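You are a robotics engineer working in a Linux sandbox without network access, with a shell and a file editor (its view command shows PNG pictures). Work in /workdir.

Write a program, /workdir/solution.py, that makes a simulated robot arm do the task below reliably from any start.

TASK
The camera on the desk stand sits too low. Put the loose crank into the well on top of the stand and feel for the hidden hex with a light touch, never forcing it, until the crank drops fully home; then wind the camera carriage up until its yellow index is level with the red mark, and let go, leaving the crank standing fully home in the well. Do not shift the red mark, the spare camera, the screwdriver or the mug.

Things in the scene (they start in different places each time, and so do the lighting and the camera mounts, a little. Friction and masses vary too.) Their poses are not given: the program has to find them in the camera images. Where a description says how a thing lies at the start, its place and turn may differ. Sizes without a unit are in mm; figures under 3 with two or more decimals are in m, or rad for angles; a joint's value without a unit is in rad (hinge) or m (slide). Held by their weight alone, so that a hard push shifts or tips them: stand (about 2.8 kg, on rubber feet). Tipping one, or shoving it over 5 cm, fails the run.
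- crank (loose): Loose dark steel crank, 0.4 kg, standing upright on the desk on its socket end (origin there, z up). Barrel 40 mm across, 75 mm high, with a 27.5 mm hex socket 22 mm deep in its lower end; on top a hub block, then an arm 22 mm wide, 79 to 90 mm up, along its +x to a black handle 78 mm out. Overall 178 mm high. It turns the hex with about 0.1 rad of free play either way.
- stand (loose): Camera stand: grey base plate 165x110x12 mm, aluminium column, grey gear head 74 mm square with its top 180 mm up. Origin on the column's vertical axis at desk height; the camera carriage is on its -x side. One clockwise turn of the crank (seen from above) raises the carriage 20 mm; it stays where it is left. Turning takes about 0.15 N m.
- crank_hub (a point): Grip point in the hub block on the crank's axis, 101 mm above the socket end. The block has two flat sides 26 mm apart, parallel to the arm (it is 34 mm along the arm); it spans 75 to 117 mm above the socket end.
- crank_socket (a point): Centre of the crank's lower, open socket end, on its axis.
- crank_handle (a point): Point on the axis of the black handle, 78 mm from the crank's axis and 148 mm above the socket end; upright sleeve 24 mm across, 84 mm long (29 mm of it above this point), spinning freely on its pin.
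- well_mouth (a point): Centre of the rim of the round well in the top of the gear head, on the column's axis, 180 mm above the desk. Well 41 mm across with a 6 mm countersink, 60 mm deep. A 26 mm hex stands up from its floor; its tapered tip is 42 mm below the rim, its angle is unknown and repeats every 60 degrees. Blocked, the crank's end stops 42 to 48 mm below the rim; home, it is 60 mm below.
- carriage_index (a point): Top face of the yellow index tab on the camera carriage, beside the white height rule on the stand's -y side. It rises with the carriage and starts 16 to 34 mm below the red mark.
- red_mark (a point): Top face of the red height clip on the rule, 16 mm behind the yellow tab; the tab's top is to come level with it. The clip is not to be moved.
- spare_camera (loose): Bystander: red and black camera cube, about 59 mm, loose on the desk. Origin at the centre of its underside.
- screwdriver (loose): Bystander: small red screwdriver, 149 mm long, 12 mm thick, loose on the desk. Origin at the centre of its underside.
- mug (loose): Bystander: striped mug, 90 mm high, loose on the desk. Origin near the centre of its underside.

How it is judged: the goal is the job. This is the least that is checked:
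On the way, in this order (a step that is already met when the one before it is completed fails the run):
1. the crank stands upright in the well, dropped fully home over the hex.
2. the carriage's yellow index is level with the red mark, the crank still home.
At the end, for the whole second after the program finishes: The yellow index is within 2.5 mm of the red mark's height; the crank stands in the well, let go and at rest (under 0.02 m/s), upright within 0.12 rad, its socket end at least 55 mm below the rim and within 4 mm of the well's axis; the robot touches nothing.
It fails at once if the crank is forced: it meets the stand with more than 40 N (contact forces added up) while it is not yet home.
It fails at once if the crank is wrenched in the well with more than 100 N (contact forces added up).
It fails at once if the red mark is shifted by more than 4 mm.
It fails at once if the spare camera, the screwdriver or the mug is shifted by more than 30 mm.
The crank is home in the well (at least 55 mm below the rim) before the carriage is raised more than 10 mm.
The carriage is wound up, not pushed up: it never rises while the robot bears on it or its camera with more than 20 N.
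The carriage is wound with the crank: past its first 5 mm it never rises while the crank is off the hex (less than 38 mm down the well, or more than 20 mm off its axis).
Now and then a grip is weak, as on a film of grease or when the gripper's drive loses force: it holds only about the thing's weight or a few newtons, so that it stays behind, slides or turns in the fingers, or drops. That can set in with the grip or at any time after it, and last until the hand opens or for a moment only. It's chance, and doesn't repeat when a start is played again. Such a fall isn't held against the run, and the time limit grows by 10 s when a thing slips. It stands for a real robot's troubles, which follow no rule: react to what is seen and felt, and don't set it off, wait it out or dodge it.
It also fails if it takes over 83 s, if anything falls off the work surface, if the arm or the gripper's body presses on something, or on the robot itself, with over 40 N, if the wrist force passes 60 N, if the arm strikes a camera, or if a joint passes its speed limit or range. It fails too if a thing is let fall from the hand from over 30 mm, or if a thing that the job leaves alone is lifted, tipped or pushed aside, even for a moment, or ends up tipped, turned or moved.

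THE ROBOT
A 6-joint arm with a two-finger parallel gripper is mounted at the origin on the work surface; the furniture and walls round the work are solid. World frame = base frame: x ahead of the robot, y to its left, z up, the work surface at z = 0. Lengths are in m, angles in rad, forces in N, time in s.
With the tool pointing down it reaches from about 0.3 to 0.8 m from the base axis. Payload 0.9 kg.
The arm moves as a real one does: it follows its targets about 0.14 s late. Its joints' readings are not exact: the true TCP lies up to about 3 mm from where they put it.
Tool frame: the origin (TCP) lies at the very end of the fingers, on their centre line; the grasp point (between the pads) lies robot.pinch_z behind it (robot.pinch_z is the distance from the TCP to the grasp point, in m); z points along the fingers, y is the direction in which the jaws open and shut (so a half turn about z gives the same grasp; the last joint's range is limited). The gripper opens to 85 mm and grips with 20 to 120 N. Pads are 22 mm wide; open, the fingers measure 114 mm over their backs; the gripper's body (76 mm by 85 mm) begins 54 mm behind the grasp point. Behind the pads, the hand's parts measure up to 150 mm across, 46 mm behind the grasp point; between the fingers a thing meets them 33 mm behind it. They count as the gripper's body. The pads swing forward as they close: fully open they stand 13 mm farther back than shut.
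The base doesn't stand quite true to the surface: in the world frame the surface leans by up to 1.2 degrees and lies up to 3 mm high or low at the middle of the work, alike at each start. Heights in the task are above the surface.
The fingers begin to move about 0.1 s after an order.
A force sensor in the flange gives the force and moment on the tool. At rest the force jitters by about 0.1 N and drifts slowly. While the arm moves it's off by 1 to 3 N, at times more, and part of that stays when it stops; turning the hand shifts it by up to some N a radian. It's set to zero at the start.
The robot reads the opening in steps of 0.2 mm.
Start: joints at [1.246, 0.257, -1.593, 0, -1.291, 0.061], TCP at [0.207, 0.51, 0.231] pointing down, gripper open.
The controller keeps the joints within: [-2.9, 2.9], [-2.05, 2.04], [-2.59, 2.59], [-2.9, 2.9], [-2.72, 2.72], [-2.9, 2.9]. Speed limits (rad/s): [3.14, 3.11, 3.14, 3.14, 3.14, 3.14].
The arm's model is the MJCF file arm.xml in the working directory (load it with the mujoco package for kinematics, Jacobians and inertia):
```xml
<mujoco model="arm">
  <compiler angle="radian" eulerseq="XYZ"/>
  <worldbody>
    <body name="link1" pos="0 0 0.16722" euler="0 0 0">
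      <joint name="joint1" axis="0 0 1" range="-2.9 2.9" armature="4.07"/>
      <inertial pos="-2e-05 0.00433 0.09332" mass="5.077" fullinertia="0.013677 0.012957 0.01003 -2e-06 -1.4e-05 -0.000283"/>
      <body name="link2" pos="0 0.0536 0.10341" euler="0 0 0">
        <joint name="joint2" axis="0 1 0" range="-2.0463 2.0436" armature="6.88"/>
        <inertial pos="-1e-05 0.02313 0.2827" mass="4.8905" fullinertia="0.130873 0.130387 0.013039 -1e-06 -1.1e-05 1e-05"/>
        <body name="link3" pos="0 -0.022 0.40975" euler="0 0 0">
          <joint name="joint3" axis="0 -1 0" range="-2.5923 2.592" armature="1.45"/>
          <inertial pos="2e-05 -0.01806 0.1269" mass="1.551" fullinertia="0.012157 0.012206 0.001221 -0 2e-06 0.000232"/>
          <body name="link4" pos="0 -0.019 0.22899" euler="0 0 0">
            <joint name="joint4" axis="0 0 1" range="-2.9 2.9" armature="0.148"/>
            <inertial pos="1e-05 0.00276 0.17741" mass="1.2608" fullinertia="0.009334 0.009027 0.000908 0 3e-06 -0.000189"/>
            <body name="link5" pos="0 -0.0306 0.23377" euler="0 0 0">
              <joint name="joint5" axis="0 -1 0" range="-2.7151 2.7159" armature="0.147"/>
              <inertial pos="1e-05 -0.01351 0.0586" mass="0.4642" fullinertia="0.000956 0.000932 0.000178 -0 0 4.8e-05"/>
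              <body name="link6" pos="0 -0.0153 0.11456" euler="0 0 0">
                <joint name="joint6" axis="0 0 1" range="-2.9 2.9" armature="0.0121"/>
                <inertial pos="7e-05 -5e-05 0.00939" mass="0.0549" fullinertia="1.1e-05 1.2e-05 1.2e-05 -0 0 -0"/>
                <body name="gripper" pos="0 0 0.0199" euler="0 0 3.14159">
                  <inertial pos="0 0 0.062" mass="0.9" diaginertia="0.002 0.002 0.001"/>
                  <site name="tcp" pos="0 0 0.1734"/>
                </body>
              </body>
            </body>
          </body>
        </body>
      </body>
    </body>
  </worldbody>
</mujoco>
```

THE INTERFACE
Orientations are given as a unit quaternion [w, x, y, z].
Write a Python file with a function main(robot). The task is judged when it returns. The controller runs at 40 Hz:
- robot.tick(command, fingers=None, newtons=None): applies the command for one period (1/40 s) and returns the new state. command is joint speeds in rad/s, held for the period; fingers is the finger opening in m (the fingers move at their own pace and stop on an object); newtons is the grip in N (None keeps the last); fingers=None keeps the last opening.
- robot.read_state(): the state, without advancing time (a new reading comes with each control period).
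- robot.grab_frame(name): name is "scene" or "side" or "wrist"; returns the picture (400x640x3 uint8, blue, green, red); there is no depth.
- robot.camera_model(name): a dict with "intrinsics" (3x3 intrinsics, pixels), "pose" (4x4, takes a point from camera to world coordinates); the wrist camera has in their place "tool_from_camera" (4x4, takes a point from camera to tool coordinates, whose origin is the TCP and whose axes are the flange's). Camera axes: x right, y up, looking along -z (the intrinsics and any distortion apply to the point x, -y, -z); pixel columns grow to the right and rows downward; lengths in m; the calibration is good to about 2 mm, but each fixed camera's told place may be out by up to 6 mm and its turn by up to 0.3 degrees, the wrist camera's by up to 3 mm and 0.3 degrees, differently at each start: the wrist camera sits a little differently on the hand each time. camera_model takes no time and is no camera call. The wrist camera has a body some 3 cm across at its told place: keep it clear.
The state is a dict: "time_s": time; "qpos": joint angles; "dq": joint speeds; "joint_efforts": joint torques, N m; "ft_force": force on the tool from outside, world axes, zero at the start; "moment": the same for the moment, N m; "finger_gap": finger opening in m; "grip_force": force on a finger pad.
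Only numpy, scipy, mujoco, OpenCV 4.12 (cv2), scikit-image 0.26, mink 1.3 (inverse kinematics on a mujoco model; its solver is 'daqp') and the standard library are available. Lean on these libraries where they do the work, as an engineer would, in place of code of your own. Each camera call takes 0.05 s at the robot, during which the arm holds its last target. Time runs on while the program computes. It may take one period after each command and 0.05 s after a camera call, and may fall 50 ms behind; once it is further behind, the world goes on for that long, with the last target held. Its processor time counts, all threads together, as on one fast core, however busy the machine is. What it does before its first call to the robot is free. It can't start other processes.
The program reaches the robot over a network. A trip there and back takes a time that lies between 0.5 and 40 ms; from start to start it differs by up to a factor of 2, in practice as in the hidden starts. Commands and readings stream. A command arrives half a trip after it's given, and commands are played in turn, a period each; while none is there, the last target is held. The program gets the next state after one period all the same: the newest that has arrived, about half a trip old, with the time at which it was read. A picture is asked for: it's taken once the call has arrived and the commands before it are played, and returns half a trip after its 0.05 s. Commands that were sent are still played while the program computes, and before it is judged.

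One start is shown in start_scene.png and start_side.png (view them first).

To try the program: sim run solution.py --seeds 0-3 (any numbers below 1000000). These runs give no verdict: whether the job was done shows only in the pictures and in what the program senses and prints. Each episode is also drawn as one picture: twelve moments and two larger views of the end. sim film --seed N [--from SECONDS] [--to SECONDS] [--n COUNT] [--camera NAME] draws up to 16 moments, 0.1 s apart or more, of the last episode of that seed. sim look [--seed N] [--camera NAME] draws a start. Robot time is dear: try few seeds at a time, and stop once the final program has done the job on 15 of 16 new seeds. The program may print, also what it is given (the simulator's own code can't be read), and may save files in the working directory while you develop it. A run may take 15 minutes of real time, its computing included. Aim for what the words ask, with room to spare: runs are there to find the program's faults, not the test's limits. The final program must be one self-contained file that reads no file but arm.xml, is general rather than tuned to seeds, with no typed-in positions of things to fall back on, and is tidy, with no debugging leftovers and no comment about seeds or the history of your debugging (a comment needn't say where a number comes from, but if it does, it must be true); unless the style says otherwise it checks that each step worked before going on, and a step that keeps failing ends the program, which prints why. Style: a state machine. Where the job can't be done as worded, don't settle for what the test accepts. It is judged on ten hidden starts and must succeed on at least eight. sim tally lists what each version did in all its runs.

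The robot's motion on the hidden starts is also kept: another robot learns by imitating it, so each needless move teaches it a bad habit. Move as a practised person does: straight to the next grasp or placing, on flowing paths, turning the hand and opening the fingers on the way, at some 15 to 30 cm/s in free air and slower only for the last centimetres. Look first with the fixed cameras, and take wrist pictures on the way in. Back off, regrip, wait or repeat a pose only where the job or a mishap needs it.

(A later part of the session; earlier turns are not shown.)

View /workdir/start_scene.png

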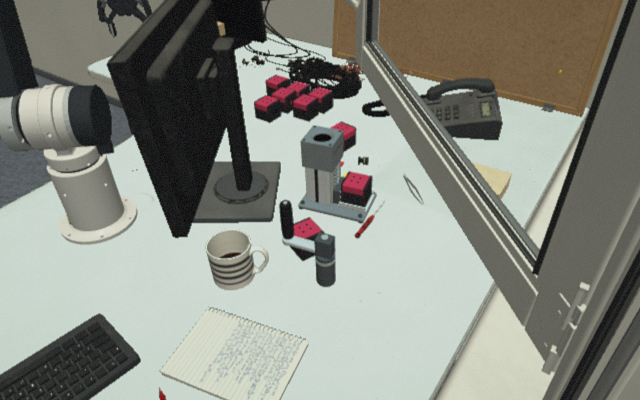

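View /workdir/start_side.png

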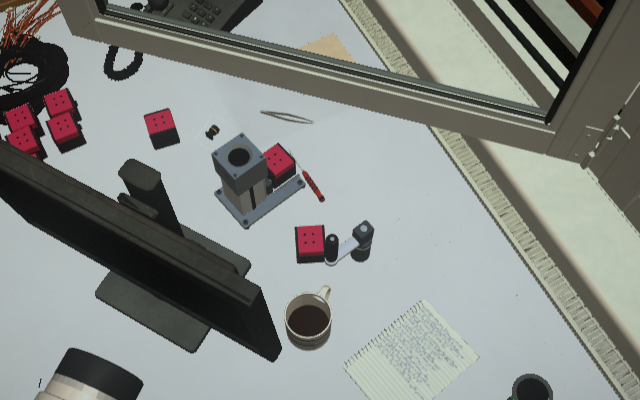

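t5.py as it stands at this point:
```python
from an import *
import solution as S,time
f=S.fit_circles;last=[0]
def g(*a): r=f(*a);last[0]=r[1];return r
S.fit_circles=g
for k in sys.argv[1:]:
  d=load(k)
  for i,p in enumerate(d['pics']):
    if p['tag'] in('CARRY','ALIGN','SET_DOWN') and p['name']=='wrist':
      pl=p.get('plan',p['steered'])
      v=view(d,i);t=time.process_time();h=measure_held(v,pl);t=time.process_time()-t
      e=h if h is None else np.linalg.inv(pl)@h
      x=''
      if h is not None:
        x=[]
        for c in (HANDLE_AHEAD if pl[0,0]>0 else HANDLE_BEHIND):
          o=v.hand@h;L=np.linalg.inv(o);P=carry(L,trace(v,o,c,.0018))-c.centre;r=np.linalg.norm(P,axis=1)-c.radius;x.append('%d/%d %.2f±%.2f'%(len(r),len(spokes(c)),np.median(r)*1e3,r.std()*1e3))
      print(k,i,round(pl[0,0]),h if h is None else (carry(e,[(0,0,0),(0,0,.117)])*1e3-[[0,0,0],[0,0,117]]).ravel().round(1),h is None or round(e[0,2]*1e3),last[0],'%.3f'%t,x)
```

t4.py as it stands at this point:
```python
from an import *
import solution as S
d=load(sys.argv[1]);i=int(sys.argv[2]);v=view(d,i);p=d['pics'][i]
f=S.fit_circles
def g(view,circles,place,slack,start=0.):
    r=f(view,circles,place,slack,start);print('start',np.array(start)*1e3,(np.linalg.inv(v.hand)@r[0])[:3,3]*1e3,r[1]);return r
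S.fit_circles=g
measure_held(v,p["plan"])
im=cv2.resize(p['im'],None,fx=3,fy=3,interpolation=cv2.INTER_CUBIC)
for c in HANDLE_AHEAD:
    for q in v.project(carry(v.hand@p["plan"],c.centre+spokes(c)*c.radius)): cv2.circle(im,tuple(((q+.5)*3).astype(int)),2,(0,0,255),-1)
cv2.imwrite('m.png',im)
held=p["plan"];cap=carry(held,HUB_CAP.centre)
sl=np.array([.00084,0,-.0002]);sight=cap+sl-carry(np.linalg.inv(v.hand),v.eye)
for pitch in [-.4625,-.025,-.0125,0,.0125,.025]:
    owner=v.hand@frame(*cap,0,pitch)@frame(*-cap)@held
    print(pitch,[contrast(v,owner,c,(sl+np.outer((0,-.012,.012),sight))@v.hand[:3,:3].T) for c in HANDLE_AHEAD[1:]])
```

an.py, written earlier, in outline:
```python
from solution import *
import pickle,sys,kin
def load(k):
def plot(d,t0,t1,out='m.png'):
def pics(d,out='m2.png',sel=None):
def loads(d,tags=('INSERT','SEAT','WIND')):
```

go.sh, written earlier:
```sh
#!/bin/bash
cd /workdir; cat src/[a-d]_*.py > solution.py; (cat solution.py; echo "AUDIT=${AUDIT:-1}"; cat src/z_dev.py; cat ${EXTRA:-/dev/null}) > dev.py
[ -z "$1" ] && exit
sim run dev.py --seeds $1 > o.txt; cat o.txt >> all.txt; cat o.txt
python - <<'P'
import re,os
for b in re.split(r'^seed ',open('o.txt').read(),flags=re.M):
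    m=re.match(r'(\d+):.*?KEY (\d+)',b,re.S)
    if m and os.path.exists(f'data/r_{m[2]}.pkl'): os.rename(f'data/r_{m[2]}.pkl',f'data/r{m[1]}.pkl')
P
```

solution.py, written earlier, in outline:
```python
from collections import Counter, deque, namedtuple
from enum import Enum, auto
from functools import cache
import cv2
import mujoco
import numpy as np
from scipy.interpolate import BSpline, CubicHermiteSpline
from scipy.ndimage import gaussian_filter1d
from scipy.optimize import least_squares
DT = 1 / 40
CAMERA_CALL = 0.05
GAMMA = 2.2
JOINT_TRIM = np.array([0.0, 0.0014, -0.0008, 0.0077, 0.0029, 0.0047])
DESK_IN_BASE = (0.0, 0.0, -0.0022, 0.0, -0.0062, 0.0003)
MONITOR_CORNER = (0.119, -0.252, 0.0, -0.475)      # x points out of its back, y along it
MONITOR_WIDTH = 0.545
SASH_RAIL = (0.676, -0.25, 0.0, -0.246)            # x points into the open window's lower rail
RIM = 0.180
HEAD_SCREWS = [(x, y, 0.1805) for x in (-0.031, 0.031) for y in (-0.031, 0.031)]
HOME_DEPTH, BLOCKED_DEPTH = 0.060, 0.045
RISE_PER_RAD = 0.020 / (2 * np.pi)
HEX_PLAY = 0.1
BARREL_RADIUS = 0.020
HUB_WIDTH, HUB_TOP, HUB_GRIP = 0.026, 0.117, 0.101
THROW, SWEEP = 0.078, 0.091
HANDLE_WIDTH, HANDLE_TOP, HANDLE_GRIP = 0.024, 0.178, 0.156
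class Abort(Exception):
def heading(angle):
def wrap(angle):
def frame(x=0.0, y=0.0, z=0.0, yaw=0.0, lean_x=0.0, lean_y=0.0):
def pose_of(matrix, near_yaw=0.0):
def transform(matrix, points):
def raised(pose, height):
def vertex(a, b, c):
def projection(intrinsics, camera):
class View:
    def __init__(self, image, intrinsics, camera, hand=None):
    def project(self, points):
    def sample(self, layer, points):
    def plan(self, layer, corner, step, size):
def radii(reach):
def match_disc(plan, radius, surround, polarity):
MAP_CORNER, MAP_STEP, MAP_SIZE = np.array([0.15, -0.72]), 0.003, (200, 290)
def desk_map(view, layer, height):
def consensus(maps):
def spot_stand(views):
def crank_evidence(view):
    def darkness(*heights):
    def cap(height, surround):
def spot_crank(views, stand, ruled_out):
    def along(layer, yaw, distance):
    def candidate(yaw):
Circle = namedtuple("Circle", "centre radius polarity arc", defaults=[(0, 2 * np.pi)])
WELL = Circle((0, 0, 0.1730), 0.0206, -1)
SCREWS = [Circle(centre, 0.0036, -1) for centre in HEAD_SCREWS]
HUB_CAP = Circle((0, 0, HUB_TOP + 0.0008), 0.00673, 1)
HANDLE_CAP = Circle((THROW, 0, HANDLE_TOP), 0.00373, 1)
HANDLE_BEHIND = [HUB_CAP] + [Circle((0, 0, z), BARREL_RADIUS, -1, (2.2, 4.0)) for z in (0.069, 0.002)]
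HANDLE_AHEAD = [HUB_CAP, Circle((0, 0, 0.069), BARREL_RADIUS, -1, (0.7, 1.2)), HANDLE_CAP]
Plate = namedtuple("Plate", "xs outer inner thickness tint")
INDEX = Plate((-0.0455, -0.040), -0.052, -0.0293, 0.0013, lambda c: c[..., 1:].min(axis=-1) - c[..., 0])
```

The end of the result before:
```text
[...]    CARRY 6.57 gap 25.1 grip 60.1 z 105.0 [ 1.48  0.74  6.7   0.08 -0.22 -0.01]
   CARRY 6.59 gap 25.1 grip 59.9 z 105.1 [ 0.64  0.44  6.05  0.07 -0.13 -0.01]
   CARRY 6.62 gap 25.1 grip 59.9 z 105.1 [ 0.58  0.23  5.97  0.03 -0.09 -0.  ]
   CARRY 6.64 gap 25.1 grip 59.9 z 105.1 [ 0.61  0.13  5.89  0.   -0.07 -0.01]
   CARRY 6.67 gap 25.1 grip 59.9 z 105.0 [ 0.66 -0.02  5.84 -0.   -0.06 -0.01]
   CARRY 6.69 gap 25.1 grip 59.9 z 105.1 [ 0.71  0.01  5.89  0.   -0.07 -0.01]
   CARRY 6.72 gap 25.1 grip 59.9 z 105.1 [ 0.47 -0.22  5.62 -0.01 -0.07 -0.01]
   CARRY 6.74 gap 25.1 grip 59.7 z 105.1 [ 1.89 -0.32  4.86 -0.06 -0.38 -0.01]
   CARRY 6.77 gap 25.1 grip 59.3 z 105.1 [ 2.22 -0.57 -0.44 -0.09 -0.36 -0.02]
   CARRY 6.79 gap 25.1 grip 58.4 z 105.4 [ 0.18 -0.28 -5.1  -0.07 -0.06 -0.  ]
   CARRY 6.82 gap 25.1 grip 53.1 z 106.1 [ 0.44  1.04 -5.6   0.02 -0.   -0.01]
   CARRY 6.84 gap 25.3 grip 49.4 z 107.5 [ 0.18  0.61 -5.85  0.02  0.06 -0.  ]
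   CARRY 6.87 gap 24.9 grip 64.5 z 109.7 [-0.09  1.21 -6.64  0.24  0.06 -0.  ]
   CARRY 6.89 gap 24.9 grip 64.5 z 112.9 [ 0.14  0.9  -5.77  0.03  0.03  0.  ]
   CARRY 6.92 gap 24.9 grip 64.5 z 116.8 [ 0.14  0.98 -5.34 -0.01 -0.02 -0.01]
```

```bash
cd /workdir && cp data/r101.pkl data/r1010.pkl; cat > e1.py <<'E'

_tg=Job.track_grip
def _c(s):
    r=_tg(s); s.arm.halt(0.6); raise Abort('dev stop %s'%r)
Job.track_grip=_c
E
EXTRA=e1.py AUDIT=0 ./go.sh 101; python t5.py 101; python t4.py 101 8; python - <<'E'
from an import *
for k in (101,100):
  d=load(k);print([round(l['s']['grip_force'],1) for l in d['log'] if l['tag']=='CARRY'])
E
```

View /workdir/m.png

```text
seed 101: ran (8.51 s, 0.07 s of it while the program computed)
  peaks (forces smoothed over 0.04 s; joint_speed as a share of its limit): {'wrist_N': 9.61, 'joint_speed': 0.17}
  printed:
    KEY 110546
      0.0 s  SURVEY
      0.1 s  APPROACH
      5.8 s  GRASP
      6.5 s  CARRY
    Stopped: dev stop None.
    END 7.0583 0.02268193377927176
    Stopped: x
seed 101 drawn, picture: /workdir/pics/film_58_101.png
1 run
101 8 1 None True [0.33 1.   0.38] 0.060 
101 9 1 None True [0.38 1.   0.38] 0.064 
start [1.5 0.  0.  0. ] [   5.56    0.16 -100.36] [1.]
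start [ 1.33 -0.01 -0.69 37.5 ] [  -2.12    0.75 -103.06] [0.33 1.   0.38]
-0.4625 [array([0.11, 0.01, 0.45], dtype=float32), array([0., 0., 0.], dtype=float32)]
-0.025 [array([-0.43, -0.27, -0.44], dtype=float32), array([0.07, 0.04, 0.06], dtype=float32)]
-0.0125 [array([-0.41, -0.34,  0.45], dtype=float32), array([0.21, 0.21, 0.17], dtype=float32)]
0 [array([ 0.4 , -0.34,  1.  ], dtype=float32), array([0.24, 0.28, 0.2 ], dtype=float32)]
0.0125 [array([0.96, 0.38, 1.  ], dtype=float32), array([0.3 , 0.28, 0.24], dtype=float32)]
0.025 [array([1.  , 0.92, 1.  ], dtype=float32), array([0.34, 0.31, 0.31], dtype=float32)]
[57.8, 57.8, 57.8, 57.8, 57.8, 57.8, 57.8, 57.8, 57.8, 57.8, 57.8, 58.1, 58.4, 58.5, 58.5, 58.5, 58.5, 58.5, 58.5, 58.5, 58.5]
[57.9, 57.9, 57.9, 57.9, 60.1, 60.2, 60.3, 60.3, 60.3, 60.3, 60.2, 60.2, 60.0, 59.5, 59.0, 59.0, 59.0, 59.0, 59.0, 59.0, 59.0, 59.0, 59.0, 59.0, 59.0, 59.0, 59.0, 59.0, 59.0, 59.0, 59.0, 59.0, 59.0, 59.0, 59.0, 59.0, 59.0, 59.0, 59.0, 59.0, 59.0, 59.0, 59.0, 59.0, 59.0, 59.0, 59.0, 59.0, 59.0, 59.0, 59.0, 59.0, 59.1, 59.0, 59.0, 59.0, 59.0, 59.0, 59.0, 59.0, 59.0, 59.0, 59.0, 59.0, 59.0, 59.0, 59.0, 59.0, 59.0, 59.0, 59.0, 59.0, 59.0, 59.0, 59.0, 59.0, 59.0, 59.0]
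```

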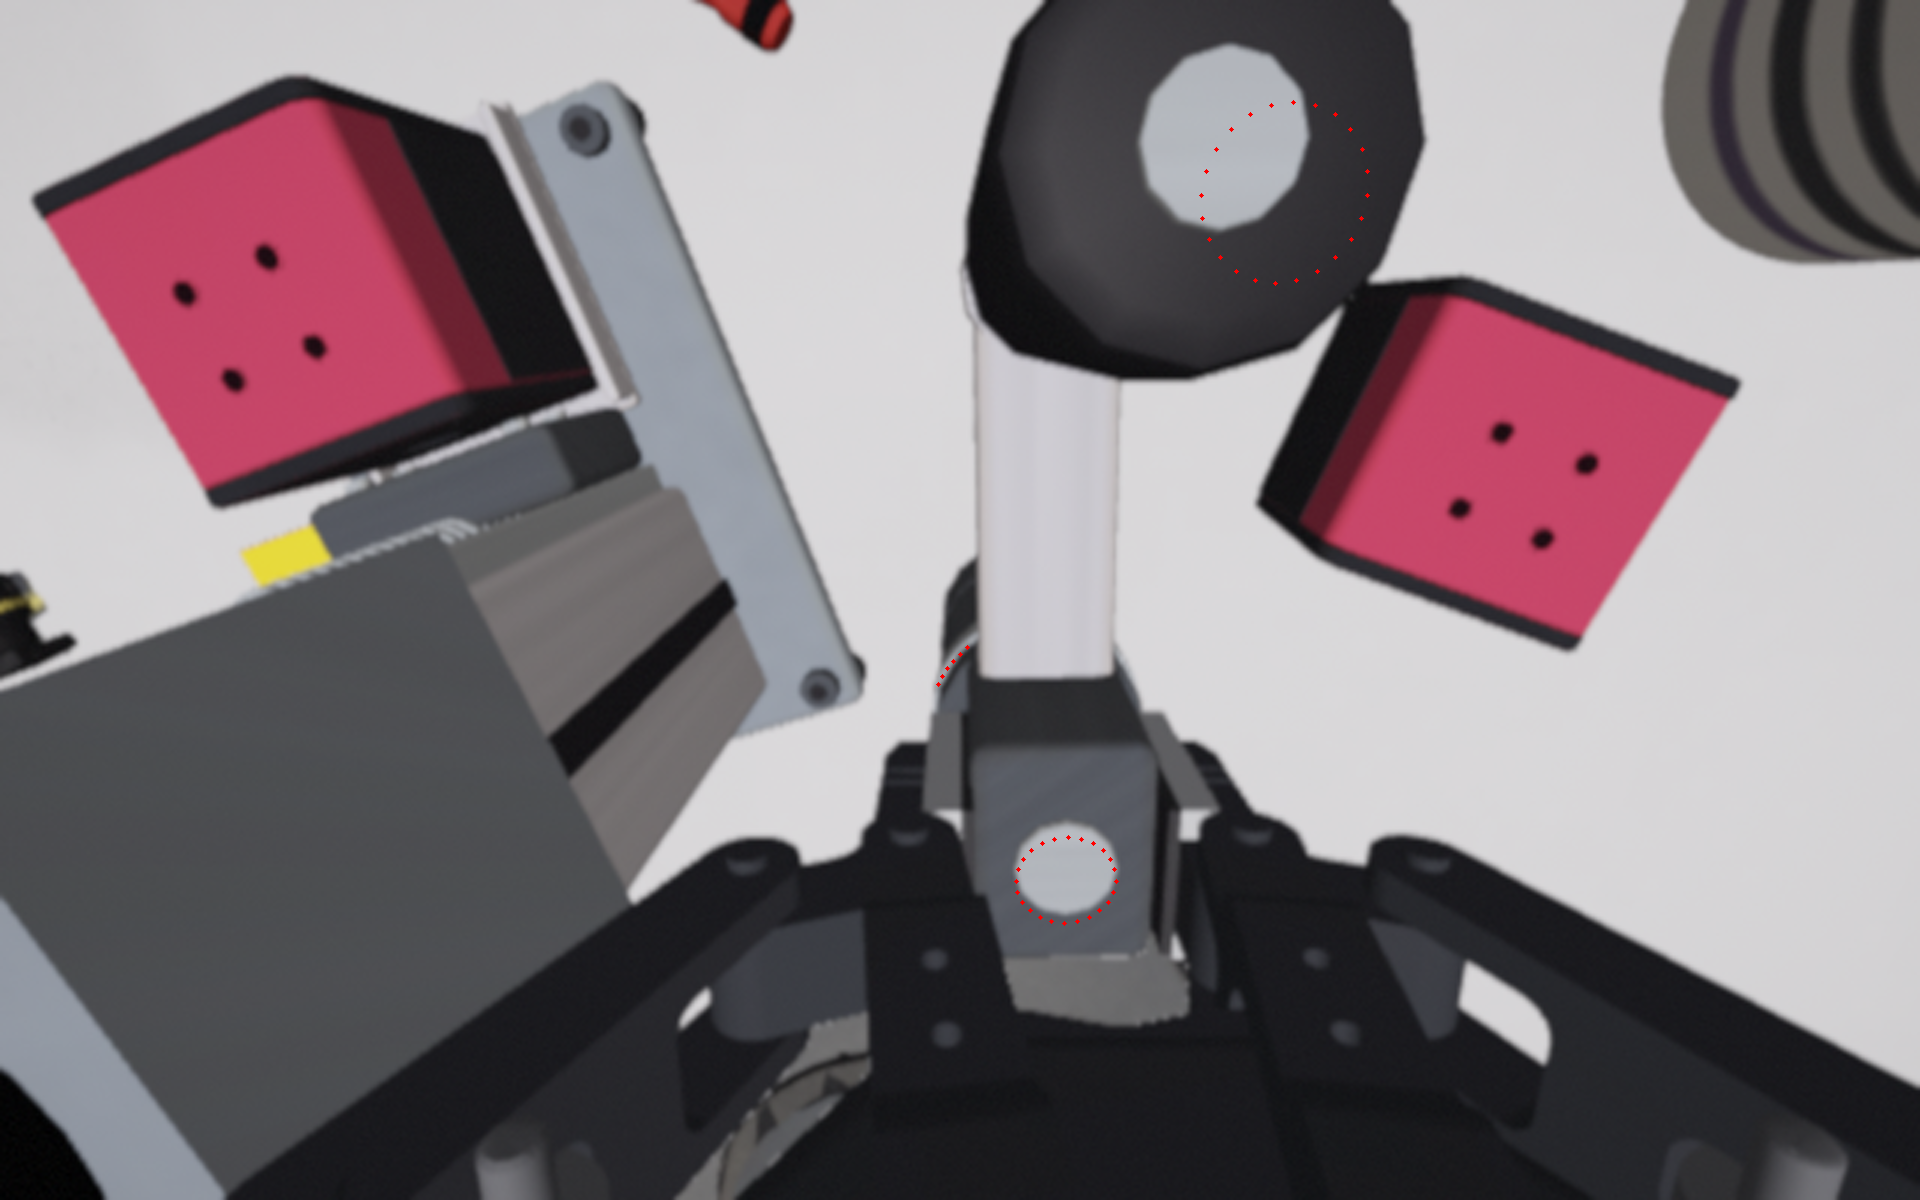

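```bash
cd /workdir && cat > t10.py <<'E'
from an import *
import solution as S
np.set_printoptions(precision=1)
for k in sys.argv[1:]:
  d=load(k)
  for i,p in enumerate(d['pics']):
    if p['tag']=='CARRY' and p['name']=='wrist':
      v=view(d,i);pl=p.get('plan',p['steered']);flip=0 if pl[0,0]>0 else np.pi;nom=frame(z=-HUB_GRIP,yaw=flip)
      cap=transform(nom,HUB_CAP.centre);C=HANDLE_BEHIND if flip else HANDLE_AHEAD
      place=lambda e:v.hand@frame(*(cap+e[:3]),e[5],e[3],e[4])@frame(*-cap)@nom
      h=measure_held(v,nom)
      if h is None: st=np.r_[.0012,0,0,-.025,0,.035]
      else: st=np.r_[transform(h,HUB_CAP.centre)-cap,h[0,2],0,0]
      best=None
      for y in (-.04,0,.04):
        f,seen=fit_circles(v,C,place,(.003,.001,.002,.05,.03,.03),np.r_[st[:5],y])
        if best is None or seen.sum()>best[1].sum(): best=f,seen
      f=np.linalg.inv(v.hand)@best[0];q=pose_of(f,flip)-[0,0,0,flip,0,0];g=[l for l in d['log'] if l['tag']=='GRASP'][-1]['pose']
      print(k,i,flip>0,q*1e3,best[1]*10,'plan roll %.0f'%(1e3*(-np.sin(g[3])*g[4]+np.cos(g[3])*g[5])),round(p['s']['finger_gap']*1e3,1),round(p['s']['grip_force']))
E
python t10.py 101 1010 100 12 1 11 0 16 21 9 7 22 5 6
```

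```text
101 8 False [   3.5   -1.2 -101.2   22.8  -21.4   10.7] [10.   8.3  9.6] plan roll -70 25.3 58
101 9 False [   3.5   -1.2 -101.2   22.7  -21.4   10.8] [10.   8.3  9.6] plan roll -70 25.3 59
1010 8 False [  -0.1   -1.2 -105.7   -0.    17.7    9.9] [10.   8.3  8.3] plan roll -70 24.9 66
1010 9 False [  -0.4   -1.2 -105.8   -0.2   19.7   10.3] [10.   8.3  7.9] plan roll -70 24.9 66
1010 10 False [  -0.2   -2.3 -105.7   -6.6   18.2   19.4] [10.  10.   8.8] plan roll -70 24.9 66
100 9 False [   3.     0.2 -102.1    2.8   -7.2   -1.5] [10.   6.7  8.8] plan roll 52 25.3 59
100 10 False [  -1.4   -2.3 -103.5  -13.8   34.5   19.3] [10.  10.   7.9] plan roll 52 25.1 59
100 11 False [  -1.3   -1.3 -103.5   -7.5   34.1   11. ] [10.   6.7  7.1] plan roll 52 25.1 59
12 8 False [   0.7    1.6 -102.6   -5.8   30.1  -15.2] [10.  10.   2.1] plan roll 139 25.3 59
12 9 False [   0.2    1.5 -102.2   -0.    37.1  -14. ] [10. 10.  0.] plan roll 139 25.3 59
1 8 False [   0.4   -1.9 -112.9  -11.6   29.9   14.1] [10.   8.3  8.8] plan roll 60 26.2 0
1 12 False [  -0.5   -0.2 -103.8    2.3   20.2    1. ] [10.   8.3  7.9] plan roll 60 25.1 67
1 13 False [  -0.3   -0.8 -103.7   -1.8   19.3    6.5] [10.   8.3  7.5] plan roll 60 25.1 67
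11 8 False [  -0.4   -3.3 -104.8   -4.3   13.6   29.3] [10. 10. 10.] plan roll -59 25.1 59
11 9 False [  -0.4   -3.3 -104.8   -4.6   13.6   29.7] [10. 10. 10.] plan roll -59 25.1 59
11 10 False [  -0.4   -3.3 -104.8   -4.4   13.5   29.4] [10. 10. 10.] plan roll -59 25.1 59
0 8 True [  -4.4    1.5 -105.6    0.    29.2  -12.6] [10.  9. 10.] plan roll 50 25.1 59
0 9 True [  -4.4    1.6 -105.5   -0.    29.8  -13. ] [10.   9.5  9. ] plan roll 50 25.1 59
16 9 True [  -0.4   -0.  -101.3   -0.     3.9    0.5] [10.  9. 10.] plan roll -0 25.3 60
16 10 True [  -0.4    0.  -101.2   -0.     4.5   -0. ] [10.   9.5  9.5] plan roll -0 25.3 60
21 8 False [   0.8   -0.2 -101.3    6.9   -3.7    1.5] [10.   6.7  7.1] plan roll 0 25.3 59
21 9 False [   0.7   -0.2 -101.3    6.6   -2.9    1.5] [10.   8.3  7.1] plan roll 0 25.3 59
9 8 True [  -2.9   -0.5 -101.7   -0.    12.     5.1] [10.   9.5 10. ] plan roll -15 25.3 59
9 9 True [  -2.9   -0.4 -101.5   -0.    13.1    4.3] [10.   9.5  9.5] plan roll -15 25.3 59
7 8 False [   0.4   -0.6 -101.     2.    -3.1    5.1] [10.   6.7  7.9] plan roll 0 25.3 59
7 9 False [   0.4   -2.4 -101.    -9.1   -3.2   20.3] [10.  10.   7.9] plan roll 0 25.3 59
7 14 False [   0.4   -0.7 -101.5    2.8   -4.2    6.1] [10.   6.7  8.8] plan roll 0 25.3 59
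7 15 False [   0.4   -2.5 -101.4   -8.7   -3.9   21.5] [10.  10.   8.8] plan roll 0 25.3 59
22 8 True [   0.5    0.2 -110.8    0.    -4.6   -1.5] [10.   9.5 10. ] plan roll 0 25.9 5
22 10 True [  -0.1    1.  -100.7    0.    -1.9   -8.1] [10. 10. 10.] plan roll 0 25.3 59
22 11 True [  -0.1    1.  -100.8    0.    -2.6   -8.5] [10. 10. 10.] plan roll 0 25.3 59
5 8 False [   1.5   -1.  -105.1   -7.    -6.5    8.7] [10.   6.7  7.9] plan roll 0 25.1 59
5 9 False [   1.5   -1.6 -105.1  -10.3   -6.6   13.2] [10.  10.   7.9] plan roll 0 25.1 59
6 8 False [   1.6   -1.3 -105.3   -2.1   -6.1   11.5] [10.  10.   7.9] plan roll 0 25.1 59
6 9 False [   1.7   -1.8 -105.3   -4.8   -6.4   15.5] [10.  10.   8.8] plan roll 0 25.1 59
```

```bash
cd /workdir && cat > t11.py <<'E'
from an import *
O=[]
for k,i in ((12,9),(101,8),(1010,9),(21,9)):
    d=load(k);v=view(d,i);p=d['pics'][i];nom=frame(z=-HUB_GRIP);h=measure_held(v,nom)
    if h is None: h=frame(.0045,0,-.1005,0,-.03)
    im=cv2.resize((255*(p['im'][:330,290:490]/255)**.7).astype(np.uint8),None,fx=2.4*1,fy=2.4*1,interpolation=cv2.INTER_CUBIC)
    P=[c.centre+spokes(c)*c.radius for c in HANDLE_AHEAD+[Circle((0,0,.002),.02,-1,(.7,1.3))]]+[[(x,y,.09) for x in np.arange(.02,.065,.003) for y in(-.011,.011)]]
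    for q in v.project(carry(v.hand@h,np.vstack(P))): cv2.circle(im,tuple(((q+.5-(290,0))*2.4).astype(int)),1,(0,0,255),-1)
    O.append(im)
cv2.imwrite('m.png',np.hstack(O))
E
python t11.py
```

View /workdir/m.png

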